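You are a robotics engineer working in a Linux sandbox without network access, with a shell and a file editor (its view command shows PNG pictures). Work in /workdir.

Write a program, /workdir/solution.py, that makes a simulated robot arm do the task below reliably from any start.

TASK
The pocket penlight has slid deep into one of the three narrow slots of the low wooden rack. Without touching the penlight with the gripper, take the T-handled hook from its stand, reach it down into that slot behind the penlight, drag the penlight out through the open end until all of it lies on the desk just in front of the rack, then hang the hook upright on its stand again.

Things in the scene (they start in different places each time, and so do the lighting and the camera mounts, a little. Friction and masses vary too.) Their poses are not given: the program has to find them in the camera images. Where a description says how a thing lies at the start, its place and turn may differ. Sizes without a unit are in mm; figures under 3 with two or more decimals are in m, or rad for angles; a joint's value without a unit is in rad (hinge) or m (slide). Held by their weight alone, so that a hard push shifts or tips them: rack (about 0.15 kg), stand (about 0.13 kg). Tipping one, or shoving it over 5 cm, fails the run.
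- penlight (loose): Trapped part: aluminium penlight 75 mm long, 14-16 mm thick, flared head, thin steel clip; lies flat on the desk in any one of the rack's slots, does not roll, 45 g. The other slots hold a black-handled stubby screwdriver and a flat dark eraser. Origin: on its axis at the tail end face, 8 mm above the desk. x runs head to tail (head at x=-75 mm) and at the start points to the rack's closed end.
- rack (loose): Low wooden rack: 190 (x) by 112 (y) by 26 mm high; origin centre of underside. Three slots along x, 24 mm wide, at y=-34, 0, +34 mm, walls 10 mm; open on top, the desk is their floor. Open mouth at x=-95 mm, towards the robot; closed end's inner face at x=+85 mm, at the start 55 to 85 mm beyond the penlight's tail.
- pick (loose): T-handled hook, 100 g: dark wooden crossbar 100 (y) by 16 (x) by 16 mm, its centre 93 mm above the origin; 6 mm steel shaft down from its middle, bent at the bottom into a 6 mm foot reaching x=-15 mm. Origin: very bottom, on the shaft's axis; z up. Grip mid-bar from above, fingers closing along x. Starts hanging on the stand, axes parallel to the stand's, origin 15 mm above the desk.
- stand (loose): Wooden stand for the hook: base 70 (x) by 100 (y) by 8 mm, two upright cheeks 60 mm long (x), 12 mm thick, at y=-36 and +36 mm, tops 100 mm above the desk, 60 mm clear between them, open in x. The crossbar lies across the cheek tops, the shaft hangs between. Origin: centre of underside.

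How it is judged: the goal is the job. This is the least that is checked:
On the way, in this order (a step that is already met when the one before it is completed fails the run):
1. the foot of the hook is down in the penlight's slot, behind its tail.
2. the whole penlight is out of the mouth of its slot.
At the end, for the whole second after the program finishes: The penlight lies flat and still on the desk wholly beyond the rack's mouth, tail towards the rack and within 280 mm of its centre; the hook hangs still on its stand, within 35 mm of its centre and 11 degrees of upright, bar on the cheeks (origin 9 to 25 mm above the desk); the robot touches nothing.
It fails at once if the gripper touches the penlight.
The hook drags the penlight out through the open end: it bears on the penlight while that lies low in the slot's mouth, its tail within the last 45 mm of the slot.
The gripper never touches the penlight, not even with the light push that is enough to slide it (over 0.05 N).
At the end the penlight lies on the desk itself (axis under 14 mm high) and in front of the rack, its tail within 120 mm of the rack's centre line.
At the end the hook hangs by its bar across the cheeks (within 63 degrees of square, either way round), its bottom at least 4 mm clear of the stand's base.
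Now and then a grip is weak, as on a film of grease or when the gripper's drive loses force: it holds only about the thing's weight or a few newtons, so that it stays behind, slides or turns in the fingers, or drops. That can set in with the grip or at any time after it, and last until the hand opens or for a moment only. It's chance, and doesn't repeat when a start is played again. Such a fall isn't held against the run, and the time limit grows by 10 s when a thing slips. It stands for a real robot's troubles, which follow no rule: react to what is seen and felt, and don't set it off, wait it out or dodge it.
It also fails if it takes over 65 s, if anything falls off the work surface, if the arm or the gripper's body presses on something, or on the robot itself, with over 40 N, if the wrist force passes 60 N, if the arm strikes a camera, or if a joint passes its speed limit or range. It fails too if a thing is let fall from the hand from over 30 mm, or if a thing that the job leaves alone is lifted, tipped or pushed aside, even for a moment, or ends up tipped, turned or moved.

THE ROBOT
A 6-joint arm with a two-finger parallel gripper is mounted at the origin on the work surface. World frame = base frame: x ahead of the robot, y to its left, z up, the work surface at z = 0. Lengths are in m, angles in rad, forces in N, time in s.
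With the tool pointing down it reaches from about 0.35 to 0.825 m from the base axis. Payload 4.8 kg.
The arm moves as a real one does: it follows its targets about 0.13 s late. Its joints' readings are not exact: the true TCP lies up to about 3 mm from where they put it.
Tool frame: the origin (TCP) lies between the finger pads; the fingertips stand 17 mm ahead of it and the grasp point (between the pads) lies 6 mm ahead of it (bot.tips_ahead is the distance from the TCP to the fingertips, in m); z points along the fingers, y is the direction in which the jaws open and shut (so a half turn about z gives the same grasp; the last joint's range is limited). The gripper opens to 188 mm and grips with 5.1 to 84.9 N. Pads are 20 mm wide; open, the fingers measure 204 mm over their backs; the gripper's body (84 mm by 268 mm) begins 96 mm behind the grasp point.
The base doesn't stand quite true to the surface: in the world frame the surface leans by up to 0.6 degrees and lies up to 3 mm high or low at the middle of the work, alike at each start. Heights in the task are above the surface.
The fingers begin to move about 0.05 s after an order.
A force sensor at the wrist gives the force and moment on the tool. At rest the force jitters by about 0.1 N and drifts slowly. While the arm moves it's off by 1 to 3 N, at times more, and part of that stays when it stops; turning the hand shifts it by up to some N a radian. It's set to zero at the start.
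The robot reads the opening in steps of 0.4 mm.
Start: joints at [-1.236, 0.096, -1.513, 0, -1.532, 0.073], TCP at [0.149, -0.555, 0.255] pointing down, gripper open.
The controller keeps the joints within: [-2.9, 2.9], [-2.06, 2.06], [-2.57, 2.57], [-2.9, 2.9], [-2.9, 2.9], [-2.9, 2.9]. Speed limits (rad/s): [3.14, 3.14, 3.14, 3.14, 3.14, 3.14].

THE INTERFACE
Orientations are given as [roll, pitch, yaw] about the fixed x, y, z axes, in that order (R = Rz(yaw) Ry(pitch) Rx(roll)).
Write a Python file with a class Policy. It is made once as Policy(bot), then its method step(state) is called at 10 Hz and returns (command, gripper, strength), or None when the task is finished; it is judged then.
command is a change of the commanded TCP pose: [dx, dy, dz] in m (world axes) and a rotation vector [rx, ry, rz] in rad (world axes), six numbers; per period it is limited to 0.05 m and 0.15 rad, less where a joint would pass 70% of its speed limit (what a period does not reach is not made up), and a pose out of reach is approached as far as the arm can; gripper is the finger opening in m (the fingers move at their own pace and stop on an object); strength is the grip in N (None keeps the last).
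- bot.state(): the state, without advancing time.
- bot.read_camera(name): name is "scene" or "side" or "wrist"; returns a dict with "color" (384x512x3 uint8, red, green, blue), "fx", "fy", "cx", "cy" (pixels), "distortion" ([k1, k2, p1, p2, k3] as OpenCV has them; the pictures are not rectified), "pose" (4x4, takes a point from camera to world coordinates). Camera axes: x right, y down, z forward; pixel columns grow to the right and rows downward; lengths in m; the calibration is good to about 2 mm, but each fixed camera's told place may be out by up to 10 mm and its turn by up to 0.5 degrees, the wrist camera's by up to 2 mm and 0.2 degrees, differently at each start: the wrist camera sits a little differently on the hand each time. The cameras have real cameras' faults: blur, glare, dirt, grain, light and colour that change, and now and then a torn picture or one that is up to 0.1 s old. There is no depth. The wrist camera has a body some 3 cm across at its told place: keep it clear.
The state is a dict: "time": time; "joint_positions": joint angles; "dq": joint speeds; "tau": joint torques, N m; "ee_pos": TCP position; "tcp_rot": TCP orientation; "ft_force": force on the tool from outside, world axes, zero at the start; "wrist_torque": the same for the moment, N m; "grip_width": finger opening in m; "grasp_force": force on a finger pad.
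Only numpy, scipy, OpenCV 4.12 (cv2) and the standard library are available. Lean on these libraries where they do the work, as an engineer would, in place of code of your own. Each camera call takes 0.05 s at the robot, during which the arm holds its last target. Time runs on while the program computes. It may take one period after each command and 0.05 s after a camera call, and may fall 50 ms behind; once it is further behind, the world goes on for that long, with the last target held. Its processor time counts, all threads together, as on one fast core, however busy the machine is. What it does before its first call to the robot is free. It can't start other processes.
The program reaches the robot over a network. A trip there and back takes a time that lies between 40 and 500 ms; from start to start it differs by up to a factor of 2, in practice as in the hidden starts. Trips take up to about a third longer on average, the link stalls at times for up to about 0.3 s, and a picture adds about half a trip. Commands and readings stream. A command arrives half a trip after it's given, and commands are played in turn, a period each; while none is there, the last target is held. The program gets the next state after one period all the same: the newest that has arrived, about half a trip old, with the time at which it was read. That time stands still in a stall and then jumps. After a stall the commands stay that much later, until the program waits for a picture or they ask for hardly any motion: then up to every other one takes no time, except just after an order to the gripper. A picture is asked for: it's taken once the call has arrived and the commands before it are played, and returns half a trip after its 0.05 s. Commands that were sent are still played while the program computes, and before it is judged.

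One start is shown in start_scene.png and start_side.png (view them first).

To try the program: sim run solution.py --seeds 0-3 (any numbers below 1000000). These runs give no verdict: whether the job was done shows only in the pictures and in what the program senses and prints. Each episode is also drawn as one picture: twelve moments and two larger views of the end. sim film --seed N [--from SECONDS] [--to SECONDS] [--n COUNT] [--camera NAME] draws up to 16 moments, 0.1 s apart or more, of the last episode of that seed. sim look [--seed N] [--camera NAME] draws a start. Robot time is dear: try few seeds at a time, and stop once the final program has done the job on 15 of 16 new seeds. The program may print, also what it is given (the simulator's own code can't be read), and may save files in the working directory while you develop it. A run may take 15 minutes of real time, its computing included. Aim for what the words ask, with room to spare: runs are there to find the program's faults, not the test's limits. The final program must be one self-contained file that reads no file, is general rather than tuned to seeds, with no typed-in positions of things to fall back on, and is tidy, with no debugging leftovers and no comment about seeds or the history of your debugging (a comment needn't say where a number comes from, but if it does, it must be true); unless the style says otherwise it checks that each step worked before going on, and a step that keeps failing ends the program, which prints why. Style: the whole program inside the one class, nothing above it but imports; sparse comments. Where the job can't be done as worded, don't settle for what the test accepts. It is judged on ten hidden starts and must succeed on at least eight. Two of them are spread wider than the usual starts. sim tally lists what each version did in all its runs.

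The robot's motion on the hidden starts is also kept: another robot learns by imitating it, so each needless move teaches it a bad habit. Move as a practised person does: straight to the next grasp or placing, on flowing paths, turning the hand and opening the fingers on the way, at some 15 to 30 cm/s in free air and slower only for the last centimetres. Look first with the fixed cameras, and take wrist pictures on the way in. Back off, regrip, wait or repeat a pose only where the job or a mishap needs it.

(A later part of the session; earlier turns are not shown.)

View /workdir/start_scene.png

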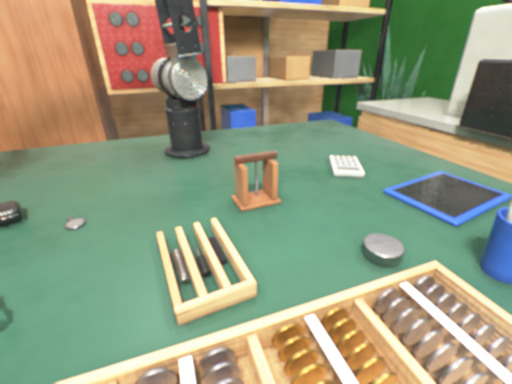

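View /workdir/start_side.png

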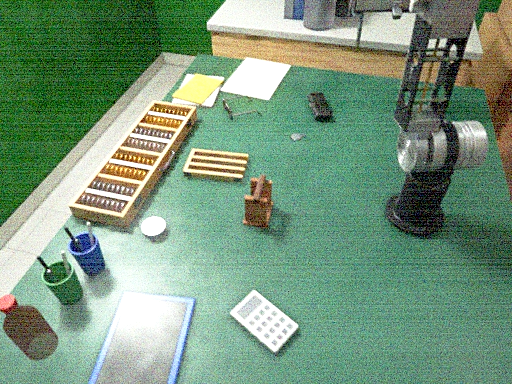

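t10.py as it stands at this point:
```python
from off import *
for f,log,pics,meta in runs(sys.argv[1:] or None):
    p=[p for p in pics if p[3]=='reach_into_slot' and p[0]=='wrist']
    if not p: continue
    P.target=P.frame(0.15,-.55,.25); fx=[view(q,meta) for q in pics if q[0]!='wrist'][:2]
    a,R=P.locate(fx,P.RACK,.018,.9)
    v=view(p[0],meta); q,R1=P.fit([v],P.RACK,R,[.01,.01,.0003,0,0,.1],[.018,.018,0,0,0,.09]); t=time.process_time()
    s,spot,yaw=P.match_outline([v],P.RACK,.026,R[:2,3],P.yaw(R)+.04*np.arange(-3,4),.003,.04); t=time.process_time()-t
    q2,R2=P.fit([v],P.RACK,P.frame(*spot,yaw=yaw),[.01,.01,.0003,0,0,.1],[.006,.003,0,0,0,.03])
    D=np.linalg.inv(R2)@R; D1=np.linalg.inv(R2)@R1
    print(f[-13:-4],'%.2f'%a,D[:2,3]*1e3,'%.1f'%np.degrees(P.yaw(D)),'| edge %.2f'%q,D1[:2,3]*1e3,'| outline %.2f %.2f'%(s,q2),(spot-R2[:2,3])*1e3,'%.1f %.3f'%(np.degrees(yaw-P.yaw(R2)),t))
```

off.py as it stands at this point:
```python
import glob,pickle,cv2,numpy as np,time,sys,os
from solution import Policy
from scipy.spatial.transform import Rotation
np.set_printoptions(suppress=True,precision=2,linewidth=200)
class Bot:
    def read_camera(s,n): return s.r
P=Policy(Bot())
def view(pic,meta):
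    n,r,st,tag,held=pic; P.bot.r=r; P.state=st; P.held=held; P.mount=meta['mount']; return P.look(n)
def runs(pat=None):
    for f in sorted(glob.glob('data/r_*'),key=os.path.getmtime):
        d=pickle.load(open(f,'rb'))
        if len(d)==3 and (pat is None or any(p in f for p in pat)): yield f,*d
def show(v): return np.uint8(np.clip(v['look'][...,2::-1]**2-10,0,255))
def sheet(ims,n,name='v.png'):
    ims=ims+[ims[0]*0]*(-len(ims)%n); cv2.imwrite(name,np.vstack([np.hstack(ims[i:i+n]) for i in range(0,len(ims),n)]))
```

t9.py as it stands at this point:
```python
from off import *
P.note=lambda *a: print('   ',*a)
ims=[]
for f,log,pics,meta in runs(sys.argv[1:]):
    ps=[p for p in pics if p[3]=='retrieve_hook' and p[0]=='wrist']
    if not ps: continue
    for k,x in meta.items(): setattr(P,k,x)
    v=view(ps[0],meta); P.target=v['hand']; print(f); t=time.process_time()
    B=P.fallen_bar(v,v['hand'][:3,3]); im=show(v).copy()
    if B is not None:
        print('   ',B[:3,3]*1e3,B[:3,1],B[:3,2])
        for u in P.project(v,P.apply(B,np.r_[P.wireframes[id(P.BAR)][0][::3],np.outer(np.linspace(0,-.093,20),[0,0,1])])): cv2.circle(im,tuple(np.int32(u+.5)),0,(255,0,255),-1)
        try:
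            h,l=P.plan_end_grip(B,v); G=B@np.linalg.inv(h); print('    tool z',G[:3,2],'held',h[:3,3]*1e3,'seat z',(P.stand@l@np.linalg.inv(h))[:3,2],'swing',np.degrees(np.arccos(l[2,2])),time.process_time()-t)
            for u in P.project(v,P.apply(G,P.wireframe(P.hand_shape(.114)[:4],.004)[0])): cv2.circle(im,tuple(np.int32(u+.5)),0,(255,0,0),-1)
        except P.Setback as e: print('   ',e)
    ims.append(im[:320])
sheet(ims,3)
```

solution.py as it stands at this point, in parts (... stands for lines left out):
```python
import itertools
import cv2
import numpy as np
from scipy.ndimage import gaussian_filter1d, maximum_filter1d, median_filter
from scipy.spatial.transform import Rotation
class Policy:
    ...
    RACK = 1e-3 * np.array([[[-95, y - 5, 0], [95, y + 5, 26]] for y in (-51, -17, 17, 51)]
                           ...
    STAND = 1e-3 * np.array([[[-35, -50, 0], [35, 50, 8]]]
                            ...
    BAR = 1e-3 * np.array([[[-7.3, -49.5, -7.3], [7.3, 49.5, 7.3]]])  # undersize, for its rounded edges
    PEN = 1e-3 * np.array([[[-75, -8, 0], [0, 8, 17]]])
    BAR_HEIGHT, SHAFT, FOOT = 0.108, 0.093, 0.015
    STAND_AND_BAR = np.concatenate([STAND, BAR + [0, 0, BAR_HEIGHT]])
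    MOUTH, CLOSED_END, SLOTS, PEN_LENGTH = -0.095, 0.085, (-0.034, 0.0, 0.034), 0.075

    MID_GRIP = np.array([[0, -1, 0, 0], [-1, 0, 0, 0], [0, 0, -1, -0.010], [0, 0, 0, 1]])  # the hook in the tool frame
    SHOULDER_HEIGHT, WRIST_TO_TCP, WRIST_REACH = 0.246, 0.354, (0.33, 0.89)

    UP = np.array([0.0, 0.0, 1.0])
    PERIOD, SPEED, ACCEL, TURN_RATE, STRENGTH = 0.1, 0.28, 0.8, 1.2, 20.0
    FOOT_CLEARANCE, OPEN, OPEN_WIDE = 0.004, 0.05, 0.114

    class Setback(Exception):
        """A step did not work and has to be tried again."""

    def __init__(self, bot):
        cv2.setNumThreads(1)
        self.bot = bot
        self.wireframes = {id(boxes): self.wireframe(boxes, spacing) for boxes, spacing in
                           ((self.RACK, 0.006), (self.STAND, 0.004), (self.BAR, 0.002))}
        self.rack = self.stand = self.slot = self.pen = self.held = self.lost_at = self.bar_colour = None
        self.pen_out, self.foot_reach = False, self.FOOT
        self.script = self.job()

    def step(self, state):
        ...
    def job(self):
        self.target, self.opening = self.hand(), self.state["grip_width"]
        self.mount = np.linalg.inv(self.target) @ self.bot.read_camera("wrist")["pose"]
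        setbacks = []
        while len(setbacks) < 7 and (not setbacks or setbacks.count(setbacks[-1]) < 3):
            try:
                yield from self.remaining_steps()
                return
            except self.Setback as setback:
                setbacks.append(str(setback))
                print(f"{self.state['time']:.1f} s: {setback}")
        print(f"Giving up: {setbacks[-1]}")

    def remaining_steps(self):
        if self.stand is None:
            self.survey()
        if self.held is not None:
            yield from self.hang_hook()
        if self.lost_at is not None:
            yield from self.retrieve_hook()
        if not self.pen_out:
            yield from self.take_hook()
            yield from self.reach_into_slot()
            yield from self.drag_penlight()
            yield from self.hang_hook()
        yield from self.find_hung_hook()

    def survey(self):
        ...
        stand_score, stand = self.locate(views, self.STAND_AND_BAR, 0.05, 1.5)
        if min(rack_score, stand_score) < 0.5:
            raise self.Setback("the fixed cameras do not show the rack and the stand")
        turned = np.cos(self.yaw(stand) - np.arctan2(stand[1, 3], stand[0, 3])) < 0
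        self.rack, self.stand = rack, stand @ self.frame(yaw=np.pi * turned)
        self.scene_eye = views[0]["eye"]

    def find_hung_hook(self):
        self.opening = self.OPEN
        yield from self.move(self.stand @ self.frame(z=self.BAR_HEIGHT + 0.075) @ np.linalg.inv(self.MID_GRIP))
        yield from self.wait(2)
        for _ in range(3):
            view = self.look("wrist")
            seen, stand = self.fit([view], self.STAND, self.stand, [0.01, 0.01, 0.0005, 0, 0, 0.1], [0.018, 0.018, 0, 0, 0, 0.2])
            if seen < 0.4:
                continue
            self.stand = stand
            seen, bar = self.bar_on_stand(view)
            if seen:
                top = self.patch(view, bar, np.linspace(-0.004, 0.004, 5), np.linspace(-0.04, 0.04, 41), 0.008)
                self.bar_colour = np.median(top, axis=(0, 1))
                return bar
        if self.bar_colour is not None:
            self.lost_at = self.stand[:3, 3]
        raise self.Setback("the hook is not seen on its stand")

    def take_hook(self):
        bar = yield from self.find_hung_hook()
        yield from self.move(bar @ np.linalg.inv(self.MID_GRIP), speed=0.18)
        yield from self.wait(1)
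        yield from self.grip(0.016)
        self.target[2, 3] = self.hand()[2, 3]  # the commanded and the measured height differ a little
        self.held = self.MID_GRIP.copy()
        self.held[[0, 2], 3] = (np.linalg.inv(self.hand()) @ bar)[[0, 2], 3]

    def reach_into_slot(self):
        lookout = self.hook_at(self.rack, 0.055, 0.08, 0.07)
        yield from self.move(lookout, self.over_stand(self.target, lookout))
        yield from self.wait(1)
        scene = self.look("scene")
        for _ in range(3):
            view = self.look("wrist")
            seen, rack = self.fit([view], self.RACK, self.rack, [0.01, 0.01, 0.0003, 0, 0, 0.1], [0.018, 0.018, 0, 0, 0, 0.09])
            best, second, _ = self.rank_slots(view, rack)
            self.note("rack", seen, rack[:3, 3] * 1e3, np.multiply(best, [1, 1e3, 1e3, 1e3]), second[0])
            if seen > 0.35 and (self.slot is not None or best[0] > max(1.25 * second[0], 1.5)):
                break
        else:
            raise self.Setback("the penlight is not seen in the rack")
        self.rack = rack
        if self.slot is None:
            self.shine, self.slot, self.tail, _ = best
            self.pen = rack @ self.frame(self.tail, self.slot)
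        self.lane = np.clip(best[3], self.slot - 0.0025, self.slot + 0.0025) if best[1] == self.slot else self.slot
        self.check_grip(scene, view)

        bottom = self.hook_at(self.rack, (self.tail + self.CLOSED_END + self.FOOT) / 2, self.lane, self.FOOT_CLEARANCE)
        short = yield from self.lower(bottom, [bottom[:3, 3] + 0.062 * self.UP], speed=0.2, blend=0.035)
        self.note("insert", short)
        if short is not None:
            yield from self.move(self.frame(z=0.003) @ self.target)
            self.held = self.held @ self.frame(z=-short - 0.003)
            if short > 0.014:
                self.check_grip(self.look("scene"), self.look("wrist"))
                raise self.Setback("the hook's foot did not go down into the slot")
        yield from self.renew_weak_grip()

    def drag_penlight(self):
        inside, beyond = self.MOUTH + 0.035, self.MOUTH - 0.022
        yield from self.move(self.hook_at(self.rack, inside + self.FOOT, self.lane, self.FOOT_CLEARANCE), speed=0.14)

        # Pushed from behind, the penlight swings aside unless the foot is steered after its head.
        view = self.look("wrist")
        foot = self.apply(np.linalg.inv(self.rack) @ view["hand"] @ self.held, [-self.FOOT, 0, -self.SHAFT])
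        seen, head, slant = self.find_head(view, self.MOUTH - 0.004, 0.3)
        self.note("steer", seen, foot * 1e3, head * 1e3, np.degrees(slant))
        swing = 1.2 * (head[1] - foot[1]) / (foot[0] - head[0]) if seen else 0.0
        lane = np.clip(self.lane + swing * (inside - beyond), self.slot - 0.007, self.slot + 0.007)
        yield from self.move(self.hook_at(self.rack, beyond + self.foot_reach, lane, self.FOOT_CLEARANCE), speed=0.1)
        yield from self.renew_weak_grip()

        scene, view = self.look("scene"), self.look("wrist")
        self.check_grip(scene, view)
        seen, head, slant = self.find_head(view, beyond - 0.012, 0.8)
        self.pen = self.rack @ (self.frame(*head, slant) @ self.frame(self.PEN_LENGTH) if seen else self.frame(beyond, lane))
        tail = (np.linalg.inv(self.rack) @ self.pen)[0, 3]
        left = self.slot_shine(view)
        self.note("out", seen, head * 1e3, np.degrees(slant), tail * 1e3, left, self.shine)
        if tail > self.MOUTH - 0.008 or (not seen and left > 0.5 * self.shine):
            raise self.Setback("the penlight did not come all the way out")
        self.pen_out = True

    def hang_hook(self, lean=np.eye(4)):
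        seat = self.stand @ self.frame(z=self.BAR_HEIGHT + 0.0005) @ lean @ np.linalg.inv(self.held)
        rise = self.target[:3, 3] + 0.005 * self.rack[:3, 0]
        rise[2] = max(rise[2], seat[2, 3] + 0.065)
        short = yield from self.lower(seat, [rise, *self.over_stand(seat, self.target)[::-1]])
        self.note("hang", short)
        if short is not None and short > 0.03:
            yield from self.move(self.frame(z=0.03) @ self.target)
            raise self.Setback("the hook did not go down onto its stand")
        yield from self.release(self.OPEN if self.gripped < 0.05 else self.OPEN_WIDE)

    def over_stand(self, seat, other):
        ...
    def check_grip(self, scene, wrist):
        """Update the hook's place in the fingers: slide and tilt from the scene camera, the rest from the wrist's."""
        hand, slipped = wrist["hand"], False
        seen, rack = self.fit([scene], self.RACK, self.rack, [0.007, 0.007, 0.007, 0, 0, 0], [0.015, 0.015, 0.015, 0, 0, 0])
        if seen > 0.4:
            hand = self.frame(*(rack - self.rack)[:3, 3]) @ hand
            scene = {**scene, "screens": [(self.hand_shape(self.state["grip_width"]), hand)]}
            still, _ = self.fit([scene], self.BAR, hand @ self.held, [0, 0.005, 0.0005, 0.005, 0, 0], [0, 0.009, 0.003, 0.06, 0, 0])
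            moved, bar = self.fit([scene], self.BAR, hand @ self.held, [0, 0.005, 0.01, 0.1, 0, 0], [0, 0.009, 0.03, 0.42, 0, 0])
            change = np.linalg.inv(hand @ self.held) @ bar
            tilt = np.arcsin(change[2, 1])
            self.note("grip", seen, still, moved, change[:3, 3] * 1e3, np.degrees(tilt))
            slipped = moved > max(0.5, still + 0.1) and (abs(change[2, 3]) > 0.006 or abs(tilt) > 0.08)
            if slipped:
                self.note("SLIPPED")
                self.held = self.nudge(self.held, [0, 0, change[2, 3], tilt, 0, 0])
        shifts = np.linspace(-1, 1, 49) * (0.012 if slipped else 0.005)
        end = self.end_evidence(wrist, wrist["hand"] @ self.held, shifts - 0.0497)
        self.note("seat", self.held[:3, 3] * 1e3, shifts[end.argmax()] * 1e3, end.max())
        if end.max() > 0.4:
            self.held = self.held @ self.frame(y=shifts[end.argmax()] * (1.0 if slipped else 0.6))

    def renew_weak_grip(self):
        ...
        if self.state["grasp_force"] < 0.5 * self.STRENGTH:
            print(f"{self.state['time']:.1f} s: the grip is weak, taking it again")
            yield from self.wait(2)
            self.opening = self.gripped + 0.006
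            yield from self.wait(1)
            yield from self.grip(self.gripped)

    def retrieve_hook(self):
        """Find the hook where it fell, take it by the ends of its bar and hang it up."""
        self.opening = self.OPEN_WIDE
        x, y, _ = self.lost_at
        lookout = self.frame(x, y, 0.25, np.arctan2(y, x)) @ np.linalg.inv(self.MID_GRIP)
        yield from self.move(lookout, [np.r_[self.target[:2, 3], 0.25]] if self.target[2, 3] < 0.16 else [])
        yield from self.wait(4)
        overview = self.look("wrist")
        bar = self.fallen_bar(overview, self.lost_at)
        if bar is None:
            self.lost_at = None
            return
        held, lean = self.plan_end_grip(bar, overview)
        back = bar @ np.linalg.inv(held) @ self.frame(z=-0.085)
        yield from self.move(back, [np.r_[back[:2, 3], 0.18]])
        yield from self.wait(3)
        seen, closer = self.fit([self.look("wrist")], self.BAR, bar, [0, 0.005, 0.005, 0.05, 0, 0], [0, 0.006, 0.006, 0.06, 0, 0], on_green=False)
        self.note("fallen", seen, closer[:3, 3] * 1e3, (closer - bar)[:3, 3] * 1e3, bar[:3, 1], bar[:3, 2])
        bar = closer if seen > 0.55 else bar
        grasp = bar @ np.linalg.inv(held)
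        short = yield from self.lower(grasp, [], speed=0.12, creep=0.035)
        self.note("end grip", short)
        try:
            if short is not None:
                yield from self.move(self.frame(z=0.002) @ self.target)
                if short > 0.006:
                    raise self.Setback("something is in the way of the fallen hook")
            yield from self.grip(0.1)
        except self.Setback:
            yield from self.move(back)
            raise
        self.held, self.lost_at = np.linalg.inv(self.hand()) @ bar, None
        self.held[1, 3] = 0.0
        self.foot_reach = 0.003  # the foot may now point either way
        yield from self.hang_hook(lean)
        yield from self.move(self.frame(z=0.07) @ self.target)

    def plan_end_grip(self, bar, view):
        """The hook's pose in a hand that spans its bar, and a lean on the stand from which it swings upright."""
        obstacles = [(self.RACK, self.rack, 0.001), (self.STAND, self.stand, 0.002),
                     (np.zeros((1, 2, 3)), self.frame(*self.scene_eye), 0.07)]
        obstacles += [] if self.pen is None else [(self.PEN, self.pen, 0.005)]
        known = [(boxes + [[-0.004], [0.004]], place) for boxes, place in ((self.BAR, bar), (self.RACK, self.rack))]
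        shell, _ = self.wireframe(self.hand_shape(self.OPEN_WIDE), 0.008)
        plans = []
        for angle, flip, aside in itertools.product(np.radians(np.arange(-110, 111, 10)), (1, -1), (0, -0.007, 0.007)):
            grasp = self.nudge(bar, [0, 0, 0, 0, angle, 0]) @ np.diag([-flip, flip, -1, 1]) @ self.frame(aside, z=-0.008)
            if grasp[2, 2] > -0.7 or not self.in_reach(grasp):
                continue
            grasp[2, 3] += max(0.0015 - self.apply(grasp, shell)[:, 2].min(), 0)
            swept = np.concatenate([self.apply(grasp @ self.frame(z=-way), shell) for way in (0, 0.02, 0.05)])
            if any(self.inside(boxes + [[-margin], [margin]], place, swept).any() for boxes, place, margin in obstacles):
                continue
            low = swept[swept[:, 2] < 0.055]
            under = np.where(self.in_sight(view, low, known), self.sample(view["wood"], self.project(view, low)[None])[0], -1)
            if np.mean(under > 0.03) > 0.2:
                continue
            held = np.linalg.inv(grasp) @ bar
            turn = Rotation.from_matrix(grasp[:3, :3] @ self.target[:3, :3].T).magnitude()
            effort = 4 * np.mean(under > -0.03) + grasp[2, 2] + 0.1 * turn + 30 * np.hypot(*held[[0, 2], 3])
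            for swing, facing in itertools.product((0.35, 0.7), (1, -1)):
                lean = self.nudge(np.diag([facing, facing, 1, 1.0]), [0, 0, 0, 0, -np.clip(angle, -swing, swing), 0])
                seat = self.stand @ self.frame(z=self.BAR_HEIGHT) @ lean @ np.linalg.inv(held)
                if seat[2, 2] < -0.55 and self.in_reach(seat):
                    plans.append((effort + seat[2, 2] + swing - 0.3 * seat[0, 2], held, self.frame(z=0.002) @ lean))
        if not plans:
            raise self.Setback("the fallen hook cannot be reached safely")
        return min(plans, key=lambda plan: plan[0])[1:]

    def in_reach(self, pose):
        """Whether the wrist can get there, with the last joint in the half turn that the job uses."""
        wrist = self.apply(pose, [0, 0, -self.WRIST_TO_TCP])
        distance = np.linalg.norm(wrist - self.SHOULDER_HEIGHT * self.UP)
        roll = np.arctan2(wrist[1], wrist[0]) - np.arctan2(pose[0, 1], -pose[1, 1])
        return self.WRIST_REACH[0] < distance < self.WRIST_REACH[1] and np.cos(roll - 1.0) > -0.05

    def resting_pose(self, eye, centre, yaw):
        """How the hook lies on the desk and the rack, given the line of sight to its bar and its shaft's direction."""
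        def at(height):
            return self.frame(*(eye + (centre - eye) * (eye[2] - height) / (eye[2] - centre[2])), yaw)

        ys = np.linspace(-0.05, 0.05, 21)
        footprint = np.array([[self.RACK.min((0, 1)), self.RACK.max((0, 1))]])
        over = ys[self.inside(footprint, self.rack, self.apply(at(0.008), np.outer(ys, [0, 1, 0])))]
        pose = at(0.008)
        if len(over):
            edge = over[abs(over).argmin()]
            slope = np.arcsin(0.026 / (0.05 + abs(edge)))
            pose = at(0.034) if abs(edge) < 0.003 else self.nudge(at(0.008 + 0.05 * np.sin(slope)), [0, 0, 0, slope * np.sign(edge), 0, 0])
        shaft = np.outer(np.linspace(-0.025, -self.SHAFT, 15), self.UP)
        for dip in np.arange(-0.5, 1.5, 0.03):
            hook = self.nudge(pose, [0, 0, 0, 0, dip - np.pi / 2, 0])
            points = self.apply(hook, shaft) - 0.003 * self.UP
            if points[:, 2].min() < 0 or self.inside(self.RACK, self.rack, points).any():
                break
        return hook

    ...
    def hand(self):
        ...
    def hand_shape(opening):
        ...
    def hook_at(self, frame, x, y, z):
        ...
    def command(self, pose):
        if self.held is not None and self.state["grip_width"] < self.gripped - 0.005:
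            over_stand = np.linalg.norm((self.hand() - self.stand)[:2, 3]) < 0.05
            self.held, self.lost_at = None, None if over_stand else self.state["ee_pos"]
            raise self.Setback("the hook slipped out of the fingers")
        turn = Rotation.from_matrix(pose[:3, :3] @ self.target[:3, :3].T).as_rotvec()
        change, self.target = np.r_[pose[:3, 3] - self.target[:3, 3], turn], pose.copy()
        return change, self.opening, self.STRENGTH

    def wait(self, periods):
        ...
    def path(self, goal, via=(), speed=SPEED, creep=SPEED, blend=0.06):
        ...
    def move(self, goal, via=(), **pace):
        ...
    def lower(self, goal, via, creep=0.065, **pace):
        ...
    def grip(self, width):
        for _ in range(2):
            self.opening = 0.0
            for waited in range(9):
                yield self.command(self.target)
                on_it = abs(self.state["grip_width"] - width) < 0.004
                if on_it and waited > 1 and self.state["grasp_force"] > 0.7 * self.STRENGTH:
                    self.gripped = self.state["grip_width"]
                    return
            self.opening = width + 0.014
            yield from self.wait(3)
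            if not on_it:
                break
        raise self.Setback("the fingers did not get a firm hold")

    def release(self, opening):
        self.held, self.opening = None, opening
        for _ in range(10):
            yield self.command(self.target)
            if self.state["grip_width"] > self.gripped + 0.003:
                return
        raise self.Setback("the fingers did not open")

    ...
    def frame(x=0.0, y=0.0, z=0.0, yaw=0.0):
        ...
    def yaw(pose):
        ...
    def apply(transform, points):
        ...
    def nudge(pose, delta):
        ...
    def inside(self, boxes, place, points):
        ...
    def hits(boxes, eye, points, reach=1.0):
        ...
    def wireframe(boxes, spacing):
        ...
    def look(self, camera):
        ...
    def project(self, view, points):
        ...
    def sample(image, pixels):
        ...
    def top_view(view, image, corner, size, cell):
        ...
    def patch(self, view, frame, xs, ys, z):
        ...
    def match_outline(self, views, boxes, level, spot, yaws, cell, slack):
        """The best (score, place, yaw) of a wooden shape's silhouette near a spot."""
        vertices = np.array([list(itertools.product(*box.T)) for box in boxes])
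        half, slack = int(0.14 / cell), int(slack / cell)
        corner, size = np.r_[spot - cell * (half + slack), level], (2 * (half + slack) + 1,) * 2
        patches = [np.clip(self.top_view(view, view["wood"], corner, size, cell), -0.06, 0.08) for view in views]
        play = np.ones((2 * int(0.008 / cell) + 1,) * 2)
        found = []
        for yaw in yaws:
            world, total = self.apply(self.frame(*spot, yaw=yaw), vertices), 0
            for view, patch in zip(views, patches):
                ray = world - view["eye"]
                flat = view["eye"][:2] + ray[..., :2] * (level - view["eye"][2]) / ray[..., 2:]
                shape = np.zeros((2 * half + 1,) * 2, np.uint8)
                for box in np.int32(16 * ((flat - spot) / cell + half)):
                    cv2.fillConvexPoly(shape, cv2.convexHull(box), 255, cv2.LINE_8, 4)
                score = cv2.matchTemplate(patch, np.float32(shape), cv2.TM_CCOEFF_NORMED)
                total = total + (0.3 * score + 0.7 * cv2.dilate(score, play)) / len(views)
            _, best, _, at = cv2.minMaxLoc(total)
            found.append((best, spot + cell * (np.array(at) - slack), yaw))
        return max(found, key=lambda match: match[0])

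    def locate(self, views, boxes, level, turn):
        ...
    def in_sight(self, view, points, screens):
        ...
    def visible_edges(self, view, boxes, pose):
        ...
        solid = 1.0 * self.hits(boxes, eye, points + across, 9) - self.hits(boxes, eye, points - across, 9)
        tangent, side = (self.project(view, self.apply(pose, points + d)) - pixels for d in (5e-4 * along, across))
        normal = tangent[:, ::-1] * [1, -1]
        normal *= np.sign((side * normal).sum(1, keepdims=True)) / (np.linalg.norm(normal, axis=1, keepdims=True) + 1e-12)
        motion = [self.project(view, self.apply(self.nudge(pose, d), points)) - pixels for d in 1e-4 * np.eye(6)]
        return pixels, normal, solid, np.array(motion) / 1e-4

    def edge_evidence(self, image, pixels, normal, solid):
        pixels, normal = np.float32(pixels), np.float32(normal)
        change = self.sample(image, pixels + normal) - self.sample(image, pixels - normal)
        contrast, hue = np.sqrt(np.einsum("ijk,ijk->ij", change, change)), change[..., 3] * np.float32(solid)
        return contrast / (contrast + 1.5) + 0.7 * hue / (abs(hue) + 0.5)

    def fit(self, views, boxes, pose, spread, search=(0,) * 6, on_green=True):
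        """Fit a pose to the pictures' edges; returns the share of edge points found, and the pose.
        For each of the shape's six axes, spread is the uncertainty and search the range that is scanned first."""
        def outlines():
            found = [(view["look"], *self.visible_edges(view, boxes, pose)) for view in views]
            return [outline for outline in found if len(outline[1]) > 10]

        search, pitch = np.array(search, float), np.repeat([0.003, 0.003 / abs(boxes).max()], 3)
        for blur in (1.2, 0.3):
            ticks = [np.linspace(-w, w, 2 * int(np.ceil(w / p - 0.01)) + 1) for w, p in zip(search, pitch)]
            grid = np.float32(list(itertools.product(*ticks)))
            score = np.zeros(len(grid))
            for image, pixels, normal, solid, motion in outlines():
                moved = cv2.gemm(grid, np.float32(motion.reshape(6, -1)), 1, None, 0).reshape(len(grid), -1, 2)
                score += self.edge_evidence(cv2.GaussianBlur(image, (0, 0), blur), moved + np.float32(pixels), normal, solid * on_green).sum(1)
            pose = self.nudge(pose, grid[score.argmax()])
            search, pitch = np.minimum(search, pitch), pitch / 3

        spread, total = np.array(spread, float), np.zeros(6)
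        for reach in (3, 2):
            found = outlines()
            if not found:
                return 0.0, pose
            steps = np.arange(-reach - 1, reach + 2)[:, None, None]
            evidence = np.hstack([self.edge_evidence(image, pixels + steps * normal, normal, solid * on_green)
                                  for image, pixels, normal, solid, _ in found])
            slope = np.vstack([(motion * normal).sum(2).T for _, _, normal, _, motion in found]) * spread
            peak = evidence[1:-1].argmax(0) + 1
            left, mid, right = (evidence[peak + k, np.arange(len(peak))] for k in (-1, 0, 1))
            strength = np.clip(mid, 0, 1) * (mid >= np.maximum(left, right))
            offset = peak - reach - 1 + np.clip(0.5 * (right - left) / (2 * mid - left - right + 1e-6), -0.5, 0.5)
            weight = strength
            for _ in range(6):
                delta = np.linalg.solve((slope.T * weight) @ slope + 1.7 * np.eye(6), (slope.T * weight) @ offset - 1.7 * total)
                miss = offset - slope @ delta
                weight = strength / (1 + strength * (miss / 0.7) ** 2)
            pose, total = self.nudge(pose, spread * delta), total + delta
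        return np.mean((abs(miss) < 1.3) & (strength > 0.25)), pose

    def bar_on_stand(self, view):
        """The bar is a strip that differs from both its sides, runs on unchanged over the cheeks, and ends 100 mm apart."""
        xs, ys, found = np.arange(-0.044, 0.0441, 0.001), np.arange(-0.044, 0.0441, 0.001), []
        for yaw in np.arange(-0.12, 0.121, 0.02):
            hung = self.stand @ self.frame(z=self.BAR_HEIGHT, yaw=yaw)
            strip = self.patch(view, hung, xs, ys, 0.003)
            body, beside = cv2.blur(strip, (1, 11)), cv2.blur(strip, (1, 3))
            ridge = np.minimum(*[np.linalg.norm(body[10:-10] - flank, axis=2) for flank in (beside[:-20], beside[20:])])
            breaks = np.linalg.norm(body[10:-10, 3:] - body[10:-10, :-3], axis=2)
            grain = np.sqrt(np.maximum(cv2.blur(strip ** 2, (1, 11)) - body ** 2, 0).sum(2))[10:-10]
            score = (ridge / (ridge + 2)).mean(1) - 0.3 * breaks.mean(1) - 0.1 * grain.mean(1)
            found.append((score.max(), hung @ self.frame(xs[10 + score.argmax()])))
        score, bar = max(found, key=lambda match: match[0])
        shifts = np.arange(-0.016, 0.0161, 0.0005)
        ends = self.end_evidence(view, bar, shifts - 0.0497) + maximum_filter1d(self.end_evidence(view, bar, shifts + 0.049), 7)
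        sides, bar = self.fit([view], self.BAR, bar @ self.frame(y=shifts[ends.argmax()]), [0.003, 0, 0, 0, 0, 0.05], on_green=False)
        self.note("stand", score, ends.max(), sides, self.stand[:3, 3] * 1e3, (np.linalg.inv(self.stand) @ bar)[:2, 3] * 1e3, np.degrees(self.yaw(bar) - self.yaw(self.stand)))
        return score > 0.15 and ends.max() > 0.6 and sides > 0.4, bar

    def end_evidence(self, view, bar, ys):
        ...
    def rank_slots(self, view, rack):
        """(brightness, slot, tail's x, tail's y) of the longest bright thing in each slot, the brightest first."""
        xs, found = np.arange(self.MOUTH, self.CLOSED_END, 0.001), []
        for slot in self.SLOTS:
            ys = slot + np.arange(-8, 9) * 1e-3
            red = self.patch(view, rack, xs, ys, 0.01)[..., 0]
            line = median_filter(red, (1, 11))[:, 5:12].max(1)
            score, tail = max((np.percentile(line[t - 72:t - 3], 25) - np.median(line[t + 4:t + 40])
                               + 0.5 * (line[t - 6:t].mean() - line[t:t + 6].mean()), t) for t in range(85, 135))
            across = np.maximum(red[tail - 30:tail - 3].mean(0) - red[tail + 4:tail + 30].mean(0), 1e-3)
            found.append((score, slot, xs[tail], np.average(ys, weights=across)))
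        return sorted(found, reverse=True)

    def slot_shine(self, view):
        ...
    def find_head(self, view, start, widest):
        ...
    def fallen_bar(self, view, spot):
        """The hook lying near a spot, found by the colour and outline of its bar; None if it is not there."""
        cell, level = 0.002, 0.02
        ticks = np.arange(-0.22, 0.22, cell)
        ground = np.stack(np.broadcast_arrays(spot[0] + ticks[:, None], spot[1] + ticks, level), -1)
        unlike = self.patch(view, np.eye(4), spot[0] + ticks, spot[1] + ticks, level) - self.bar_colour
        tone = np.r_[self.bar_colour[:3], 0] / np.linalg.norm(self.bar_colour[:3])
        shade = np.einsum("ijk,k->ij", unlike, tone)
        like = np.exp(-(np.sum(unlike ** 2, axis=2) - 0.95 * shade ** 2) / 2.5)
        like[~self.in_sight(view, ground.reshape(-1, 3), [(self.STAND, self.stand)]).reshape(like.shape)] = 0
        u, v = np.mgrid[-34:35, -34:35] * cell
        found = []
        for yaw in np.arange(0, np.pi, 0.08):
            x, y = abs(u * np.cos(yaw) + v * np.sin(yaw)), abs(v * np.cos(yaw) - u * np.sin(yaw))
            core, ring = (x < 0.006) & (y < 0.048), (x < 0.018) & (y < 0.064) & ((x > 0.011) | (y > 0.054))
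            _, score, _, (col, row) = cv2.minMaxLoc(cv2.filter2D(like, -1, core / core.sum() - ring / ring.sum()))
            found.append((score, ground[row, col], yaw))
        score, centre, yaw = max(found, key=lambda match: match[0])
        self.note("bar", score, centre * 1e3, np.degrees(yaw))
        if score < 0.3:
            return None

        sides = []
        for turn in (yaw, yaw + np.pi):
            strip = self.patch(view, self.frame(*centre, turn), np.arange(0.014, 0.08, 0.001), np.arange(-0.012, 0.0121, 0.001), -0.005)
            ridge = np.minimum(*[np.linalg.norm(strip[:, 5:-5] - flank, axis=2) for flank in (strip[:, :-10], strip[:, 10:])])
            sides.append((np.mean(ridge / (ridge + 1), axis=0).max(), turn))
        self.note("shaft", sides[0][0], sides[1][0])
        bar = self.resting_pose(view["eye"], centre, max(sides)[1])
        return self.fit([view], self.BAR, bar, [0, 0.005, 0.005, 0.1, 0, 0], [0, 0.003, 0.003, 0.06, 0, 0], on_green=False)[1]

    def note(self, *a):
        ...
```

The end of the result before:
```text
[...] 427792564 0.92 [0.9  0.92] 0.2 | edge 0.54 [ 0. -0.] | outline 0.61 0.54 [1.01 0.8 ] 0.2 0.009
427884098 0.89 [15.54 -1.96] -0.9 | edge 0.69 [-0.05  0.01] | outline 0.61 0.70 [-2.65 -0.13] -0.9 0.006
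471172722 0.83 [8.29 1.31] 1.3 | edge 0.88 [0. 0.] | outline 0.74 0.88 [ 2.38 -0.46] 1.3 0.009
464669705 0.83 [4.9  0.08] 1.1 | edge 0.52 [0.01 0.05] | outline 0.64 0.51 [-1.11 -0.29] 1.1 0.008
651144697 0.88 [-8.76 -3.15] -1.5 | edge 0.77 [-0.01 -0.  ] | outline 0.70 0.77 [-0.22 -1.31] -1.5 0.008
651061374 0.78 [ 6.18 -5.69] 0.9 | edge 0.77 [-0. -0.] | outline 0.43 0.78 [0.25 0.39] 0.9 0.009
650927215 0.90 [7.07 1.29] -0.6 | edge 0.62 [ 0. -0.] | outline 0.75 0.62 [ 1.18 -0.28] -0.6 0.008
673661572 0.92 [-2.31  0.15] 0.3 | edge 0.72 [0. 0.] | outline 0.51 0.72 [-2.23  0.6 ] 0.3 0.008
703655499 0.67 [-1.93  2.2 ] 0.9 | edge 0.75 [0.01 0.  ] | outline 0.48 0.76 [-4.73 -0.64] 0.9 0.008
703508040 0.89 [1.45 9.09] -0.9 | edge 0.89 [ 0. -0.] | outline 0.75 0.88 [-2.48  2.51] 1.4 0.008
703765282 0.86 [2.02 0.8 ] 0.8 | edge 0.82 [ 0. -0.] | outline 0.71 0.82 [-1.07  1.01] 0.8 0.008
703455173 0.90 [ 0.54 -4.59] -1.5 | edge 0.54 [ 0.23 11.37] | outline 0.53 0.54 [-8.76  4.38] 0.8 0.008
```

```bash
cd /workdir; cat >> t10.py <<'E'
im=cv2.resize(show(v),None,fx=4,fy=4,interpolation=cv2.INTER_CUBIC); ims=[]
for T in (R1,R2):
    i=im.copy()
    for u in P.visible_edges(v,P.RACK,T)[0]: cv2.circle(i,tuple(np.int32((u+.5)*4)),2,(255,0,0),-1)
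    ims.append(i[150:800,850:1750])
cv2.imwrite('v.png',np.hstack(ims))
for dy in np.arange(-.016,.017,.002):
    px,n,s,m=P.visible_edges(v,P.RACK,R2@P.frame(y=dy)); print(round(dy*1e3),[P.edge_evidence(cv2.GaussianBlur(v['look'],(0,0),b),px[None],n,s*k).mean().round(2).item() for b in(1.2,.3) for k in (1,0)])
E
python3 t10.py 703455173
```

View /workdir/v.png

```text
703455173 0.90 [ 0.54 -4.59] -1.5 | edge 0.54 [ 0.23 11.37] | outline 0.53 0.54 [-8.76  4.38] 0.8 0.008
-16 [0.2199999988079071, 0.36000001430511475, 0.23000000417232513, 0.36000001430511475]
-14 [0.2800000011920929, 0.41999998688697815, 0.27000001072883606, 0.41999998688697815]
-12 [0.4399999976158142, 0.47999998927116394, 0.46000000834465027, 0.49000000953674316]
-10 [0.5199999809265137, 0.49000000953674316, 0.550000011920929, 0.5099999904632568]
-8 [0.44999998807907104, 0.4000000059604645, 0.41999998688697815, 0.3799999952316284]
-6 [0.3199999928474426, 0.2800000011920929, 0.30000001192092896, 0.25999999046325684]
-4 [0.38999998569488525, 0.3400000035762787, 0.38999998569488525, 0.3499999940395355]
-2 [0.5899999737739563, 0.550000011920929, 0.5699999928474426, 0.5]
0 [0.699999988079071, 0.75, 0.7200000286102295, 0.7799999713897705]
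2 [0.6399999856948853, 0.7099999785423279, 0.6200000047683716, 0.7200000286102295]
4 [0.49000000953674316, 0.44999998807907104, 0.47999998927116394, 0.4099999964237213]
6 [0.46000000834465027, 0.3499999940395355, 0.4699999988079071, 0.36000001430511475]
8 [0.5099999904632568, 0.38999998569488525, 0.4300000071525574, 0.3499999940395355]
10 [0.6700000166893005, 0.5199999809265137, 0.6399999856948853, 0.5]
12 [0.6899999976158142, 0.550000011920929, 0.699999988079071, 0.5600000023841858]
14 [0.5699999928474426, 0.5, 0.5899999737739563, 0.5099999904632568]
16 [0.3700000047683716, 0.4300000071525574, 0.38999998569488525, 0.46000000834465027]
```

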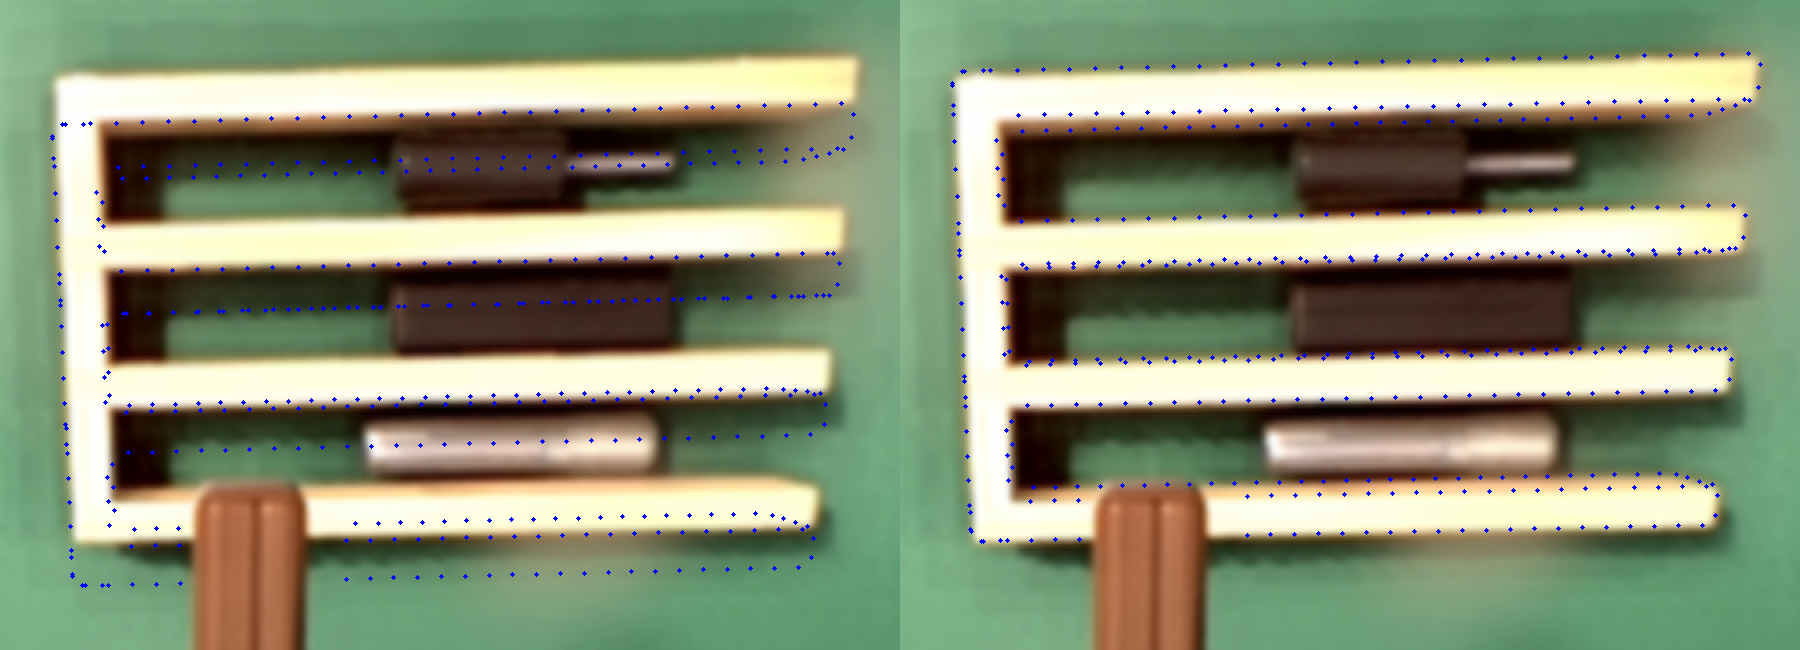

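```bash
cd /workdir; python3 - <<'E'
s=open('solution.py').read()
s=s.replace('''    def edge_evidence(self, image, pixels, normal, solid):''','''    def edge_evidence(self, image, pixels, normal, solid, cue):''')
s=s.replace('''        contrast, hue = np.sqrt(np.einsum("ijk,ijk->ij", change, change)), change[..., 3] * np.float32(solid)
        return contrast / (contrast + 1.5) + 0.7 * hue / (abs(hue) + 0.5)''','''        contrast = np.sqrt(np.einsum("ijk,ijk->ij", change, change))
        inward = np.einsum("ijk,k->ij", change, np.float32(cue)) * np.float32(solid)
        return contrast / (contrast + 1.5) + 0.7 * inward / (abs(inward) + 0.5)''')
s=s.replace("solid * on_green","solid, cue").replace("search=(0,) * 6, on_green=True)","search=(0,) * 6, cue=(0, 0, 0, 0))").replace(", on_green=False","")
open('solution.py','w').write(s)
E
cat > t11.py <<'E'
from off import *
import itertools
cues=[(0,0,0,0),(0,0,0,1),(.4,0,0,0),(.4,0,0,.4),(.6,-.3,0,0),(1,-.75,-.25,0)]
g=np.array(list(itertools.product(np.arange(-12,13)*.002,repeat=2))); far=abs(g).max(1)>.005
for name,tag,cam in(('RACK','reach_into_slot','wrist'),('STAND','find_hung_hook','wrist')):
  M=[];Q=[]
  for f,log,pics,meta in runs():
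    p=[p for p in pics if p[3]==tag and p[0]==cam]
    if not p: continue
    v=view(p[0],meta); B=getattr(P,name); T=meta[name.lower()]
    if '703455173' in f and name=='RACK': T=T@P.frame(y=-.0114)
    if '650927215' in f and name=='STAND': continue
    q,T=P.fit([v],B,T,[.01,.01,.0003,0,0,.1],[.003,.003,0,0,0,0]); px,n,s,m=P.visible_edges(v,B,T)
    im=cv2.GaussianBlur(v['look'],(0,0),1.2); mv=px+np.einsum('gk,knd->gnd',g,m[:2])
    sc=[P.edge_evidence(im,mv,n,s,c).mean(1) for c in cues]; M.append([x[~far].max()-x[far&(abs(g[:,1])>.005 if name=='RACK' else True)].max() for x in sc])
    Q.append([P.fit([v],B,T,[.01,.01,.0003,0,0,.1],cue=c)[0] for c in cues])
  print(name,len(M)); print(np.sort(M,0)[:4]); print('q',np.min(Q,0))
E
python3 t11.py
```

```text
RACK 29
[[0.16 0.01 0.54 0.56 0.54 0.08]
 [0.18 0.19 0.54 0.57 0.54 0.25]
 [0.19 0.28 0.59 0.63 0.61 0.33]
 [0.19 0.29 0.61 0.64 0.61 0.33]]
q [0.77 0.51 0.76 0.74 0.73 0.57]
STAND 30
[[0.09 0.2  0.14 0.18 0.18 0.21]
 [0.1  0.23 0.16 0.18 0.18 0.23]
 [0.12 0.23 0.16 0.19 0.18 0.23]
 [0.12 0.23 0.17 0.21 0.2  0.23]]
q [0.63 0.64 0.62 0.62 0.64 0.62]
```

```bash
cd /workdir; python3 - <<'E'
s=open('solution.py').read()
def rep(a,b,n=1):
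    global s
    assert s.count(a)>=1,a
    s=s.replace(a,b)
rep("    UP = np.array","    # What rises on stepping from the desk onto a thing, as weights on (red, green, blue, woodiness).\n    PALE_WOOD, ANY_WOOD = (0.4, 0, 0, 0.4), (0, 0, 0, 1)\n\n    UP = np.array")
rep("[0.018, 0.018, 0, 0, 0, 0.2])","[0.021, 0.021, 0, 0, 0, 0.2], self.ANY_WOOD)")
rep("[0.018, 0.018, 0, 0, 0, 0.09])","[0.024, 0.021, 0, 0, 0, 0.09], self.PALE_WOOD)")
rep("[0.015, 0.015, 0.015, 0, 0, 0])","[0.015, 0.015, 0.015, 0, 0, 0], self.PALE_WOOD)")
rep("[0, 0.009, 0.003, 0.06, 0, 0])","[0, 0.009, 0.003, 0.06, 0, 0], self.ANY_WOOD)")
rep("[0, 0.009, 0.03, 0.42, 0, 0])","[0, 0.009, 0.03, 0.42, 0, 0], self.ANY_WOOD)")
rep("if seen > 0.35 and","if seen > 0.5 and")
rep("self.hook_at(self.rack, 0.055, 0.08, 0.07)","self.hook_at(self.rack, 0.025, 0.08, 0.07)")
rep("range(85, 135)","range(85, 131)")
rep("xs, ys, found = np.arange(-0.044, 0.0441, 0.001), np.arange(-0.044, 0.0441, 0.001), []","xs, ys, found = np.arange(-0.034, 0.0341, 0.001), np.arange(-0.044, 0.0441, 0.001), []")
rep("return score > 0.15 and ends.max() > 0.6 and sides > 0.4, bar","return score > 0.2 and ends.max() > 0.55 and sides > 0.4, bar")
a=s.index("        self.pen = self.rack @ (self.frame(*head"); b=s.index("        self.pen_out = True")
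s=s[:a]+'''        pen = self.frame(*head, slant) @ self.frame(self.PEN_LENGTH)
        at_foot = seen and np.linalg.norm(pen[:2, 3] - [beyond, lane]) < 0.016
        self.note("out", seen, at_foot, pen[:2, 3] * 1e3, np.degrees(slant), self.slot_shine(view), self.shine)
        if not at_foot and (self.slot_shine(view) > 0.45 * self.shine or (seen and pen[0, 3] > self.MOUTH)):
            raise self.Setback("the penlight did not come all the way out")
        self.pen = self.rack @ (pen if at_foot else self.frame(beyond, lane))
'''+s[b:]
rep('''        print(f"Giving up: {setbacks[-1]}")
''','''        print(f"Giving up: {setbacks[-1]}")
        if self.held is not None:
            with contextlib.suppress(self.Setback):
                yield from self.hang_hook()
                yield from self.move(self.frame(z=0.07) @ self.target)
''')
rep("import itertools\n","import contextlib\nimport itertools\n")
rep("    def hang_hook(self, lean=np.eye(4)):\n        seat = self.stand @ self.frame(z=self.BAR_HEIGHT + 0.0005) @ lean @","    def hang_hook(self):\n        seat = self.stand @ self.frame(z=self.BAR_HEIGHT + 0.0005) @ self.lean @")
rep("self.release(self.OPEN if self.gripped < 0.05 else self.OPEN_WIDE)","self.release()")
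rep('''    def release(self, opening):
        self.held, self.opening = None, opening''','''    def release(self):
        self.held, self.opening = None, self.gripped + self.FINGER_ROOM''')
rep("FOOT_CLEARANCE, OPEN, OPEN_WIDE = 0.004, 0.05, 0.114","FOOT_CLEARANCE, FINGER_ROOM = 0.004, 0.014")
rep("self.opening = self.OPEN\n","self.opening = 0.05\n")
rep("self.opening = width + 0.014","self.opening = width + self.FINGER_ROOM")
rep("        self.held = self.MID_GRIP.copy()\n","        self.held, self.lean = self.MID_GRIP.copy(), np.eye(4)\n")
rep("self.gripped - 0.005","self.gripped - 0.004")
a=s.index('    def retrieve_hook'); b=s.index('    def in_reach')
s=s[:a]+'''    def retrieve_hook(self):
        """Find the hook where it fell, pick it up by its bar's ends or its shaft, and hang it up."""
        self.opening = 0.188
        x, y, _ = self.lost_at
        lookout = self.frame(x, y, 0.25, np.arctan2(y, x)) @ np.linalg.inv(self.MID_GRIP)
        yield from self.move(lookout, [np.r_[self.target[:2, 3], 0.25]] if self.target[2, 3] < 0.16 else [])
        yield from self.wait(4)
        overview = self.look("wrist")
        bar = self.fallen_bar(overview, self.lost_at)
        if bar is None:
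            self.lost_at = None
            return
        choice, width, held, self.lean = self.plan_pick_up(bar, overview)
        self.opening = width + self.FINGER_ROOM
        back = bar @ np.linalg.inv(held) @ self.frame(z=-0.07)
        yield from self.move(back, [np.r_[back[:2, 3], 0.18]])
        yield from self.wait(3)
        seen, closer = self.fit([self.look("wrist")], self.BAR, bar, [0, 0.005, 0.005, 0.05, 0, 0], [0, 0.006, 0.006, 0.06, 0, 0])
        self.note("fallen", choice, seen, closer[:3, 3] * 1e3, (closer - bar)[:3, 3] * 1e3, bar[:3, 1], bar[:3, 2], back[:3, 2], (self.stand @ self.lean @ np.linalg.inv(held))[:3, 2])
        bar = closer if seen > 0.55 else bar
        short = yield from self.lower(bar @ np.linalg.inv(held), [], speed=0.035)
        self.note("pick up", short)
        try:
            if short is not None:
                yield from self.move(self.frame(z=0.001) @ self.target)
                if short > 0.006:
                    raise self.Setback("something is in the way of the fallen hook")
            yield from self.grip(width)
        except self.Setback:
            self.failed_grips.append(choice)
            yield from self.move(back)
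            raise
        self.held, self.lost_at = np.linalg.inv(self.hand()) @ bar, None
        self.held[1, 3] = 0.0
        self.foot_reach = 0.003  # the foot may now point either way
        yield from self.hang_hook()
        yield from self.move(self.frame(z=0.05) @ self.target @ self.frame(z=-0.04), [self.apply(self.target, [0, 0, -0.04])])

    def plan_pick_up(self, bar, view):
        """Choose a grip on the fallen hook: (its place along the shaft, its width, the hook in the hand,
        a lean on the stand from which the hook swings upright)."""
        obstacles = [(self.RACK, self.rack, 0.001), (self.STAND, self.stand, 0.002), (self.BAR, bar, 0.003),
                     (np.zeros((1, 2, 3)), self.frame(*self.scene_eye), 0.07)]
        obstacles += [] if self.pen is None else [(self.PEN, self.pen, 0.005)]
        shaft = np.array([[[-0.003, -0.003, -self.SHAFT], [0.003, 0.003, 0]]])
        known = [(boxes + [[-0.003], [0.003]], place) for boxes, place in ((self.BAR, bar), (shaft, bar), (self.RACK, self.rack))]
        plans = []
        for down, width in ((0.0, 0.1), (0.028, 0.006), (0.045, 0.006)):
            shell, _ = self.wireframe(self.hand_shape(width + self.FINGER_ROOM), 0.008)
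            for angle, flip in itertools.product(np.radians(np.arange(-110, 111, 10)), (1, -1)):
                grasp = self.nudge(bar, [0, 0, -down, 0, angle, 0]) @ np.diag([-flip, flip, -1, 1]) @ self.frame(z=-0.008)
                if grasp[2, 2] > (-0.88 if down else -0.7) or not self.in_reach(grasp):
                    continue
                grasp[2, 3] -= min(self.apply(grasp, shell)[:, 2].min(), 0)
                swept = np.concatenate([self.apply(grasp @ self.frame(z=-way), shell) for way in (0, 0.02, 0.05)])
                if any(self.inside(boxes + [[-margin], [margin]], place, swept).any() for boxes, place, margin in obstacles):
                    continue
                low = swept[swept[:, 2] < 0.04]
                not_desk = self.in_sight(view, low, known) & (self.sample(view["wood"], self.project(view, low)[None])[0] > -0.03)
                turn = Rotation.from_matrix(grasp[:3, :3] @ self.target[:3, :3].T).magnitude()
                cost = 8 * not_desk.mean() + grasp[2, 2] + 0.1 * turn + 5 * down + 3 * self.failed_grips.count(down)
                held = np.linalg.inv(grasp) @ bar
                for swing, facing in itertools.product((0.35, 0.7), (1, -1)):
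                    lean = self.nudge(np.diag([facing, facing, 1, 1.0]), [0, 0, 0, 0, -np.clip(angle, -swing, swing), 0])
                    seat = self.stand @ self.frame(z=self.BAR_HEIGHT) @ lean @ np.linalg.inv(held)
                    if seat[2, 2] < -0.55 and self.in_reach(seat) and (swing > 0.5 or not down):
                        plans.append((cost + seat[2, 2] + swing - 0.3 * seat[0, 2], down, width, held, self.frame(z=0.002) @ lean))
        if not plans:
            raise self.Setback("the fallen hook cannot be reached safely")
        return min(plans, key=lambda plan: plan[0])[1:]

'''+s[b:]
rep("self.pen_out, self.foot_reach = False, self.FOOT","self.pen_out, self.foot_reach, self.failed_grips = False, self.FOOT, []")
a=s.index('        found = []\n        for yaw in np.arange(0, np.pi, 0.08)'); b=s.index('        bar = self.resting_pose(')
s=s[:a]+'''        found = []
        for yaw in np.arange(0, np.pi, 0.08):
            x, y = abs(u * np.cos(yaw) + v * np.sin(yaw)), abs(v * np.cos(yaw) - u * np.sin(yaw))
            core, ring = (x < 0.006) & (y < 0.048), (x < 0.018) & (y < 0.064) & ((x > 0.011) | (y > 0.054))
            score = cv2.filter2D(like, -1, core / core.sum() - ring / ring.sum())
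            for row, col in np.argwhere((score > 0.2) & (score == cv2.dilate(score, np.ones((15, 15))))):
                for turn in (yaw, yaw + np.pi):
                    shaft = self.shaft_evidence(view, self.frame(*ground[row, col], turn))
                    found.append((0.5 * score[row, col] + shaft, ground[row, col], turn))
        score, centre, yaw = max(found, key=lambda match: match[0], default=(0, None, 0))
        self.note("bar", score, centre, np.degrees(yaw), np.array([f[0] for f in found if np.linalg.norm(f[1] - centre) > 0.03] + [0]).max())
        if score < 0.85:
            return None
'''+s[b:]
rep("centre, max(sides)[1])","centre, yaw)")
rep('''    def note(''','''    def shaft_evidence(self, view, bar):
        """How much a thin, even line seems to run from the bar's middle along its frame's x."""
        strip = self.patch(view, bar, np.arange(0.014, 0.08, 0.001), np.arange(-0.013, 0.0131, 0.001), -0.008)
        ridge = np.minimum(*[np.linalg.norm(strip[:, 5:-5] - flank, axis=2) for flank in (strip[:, :-10], strip[:, 10:])])
        breaks = np.linalg.norm(strip[3:, 5:-5] - strip[:-3, 5:-5], axis=2)
        return np.max(np.mean(ridge / (ridge + 1), axis=0) - 0.1 * np.median(breaks, axis=0))

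    def note(''')
open('solution.py','w').write(s)
t=open('t9.py').read().replace("h,l=P.plan_end_grip(B,v)","dn,w,h,l=P.plan_pick_up(B,v)").replace("'    tool z'","'    ',dn,'tool z'").replace("hand_shape(.114)","hand_shape(w+.014)")
open('t9.py','w').write(t)
E
python3 t9.py
```

View /workdir/v.png

```text
Traceback (most recent call last):
  File "/workdir/t9.py", line 18, in <module>
    sheet(ims,3)
    ~~~~~^^^^^^^
  File "/workdir/off.py", line 16, in sheet
    ims=ims+[ims[0]*0]*(-len(ims)%n); cv2.imwrite(name,np.vstack([np.hstack(ims[i:i+n]) for i in range(0,len(ims),n)]))
             ~~~^^^
IndexError: list index out of range
```

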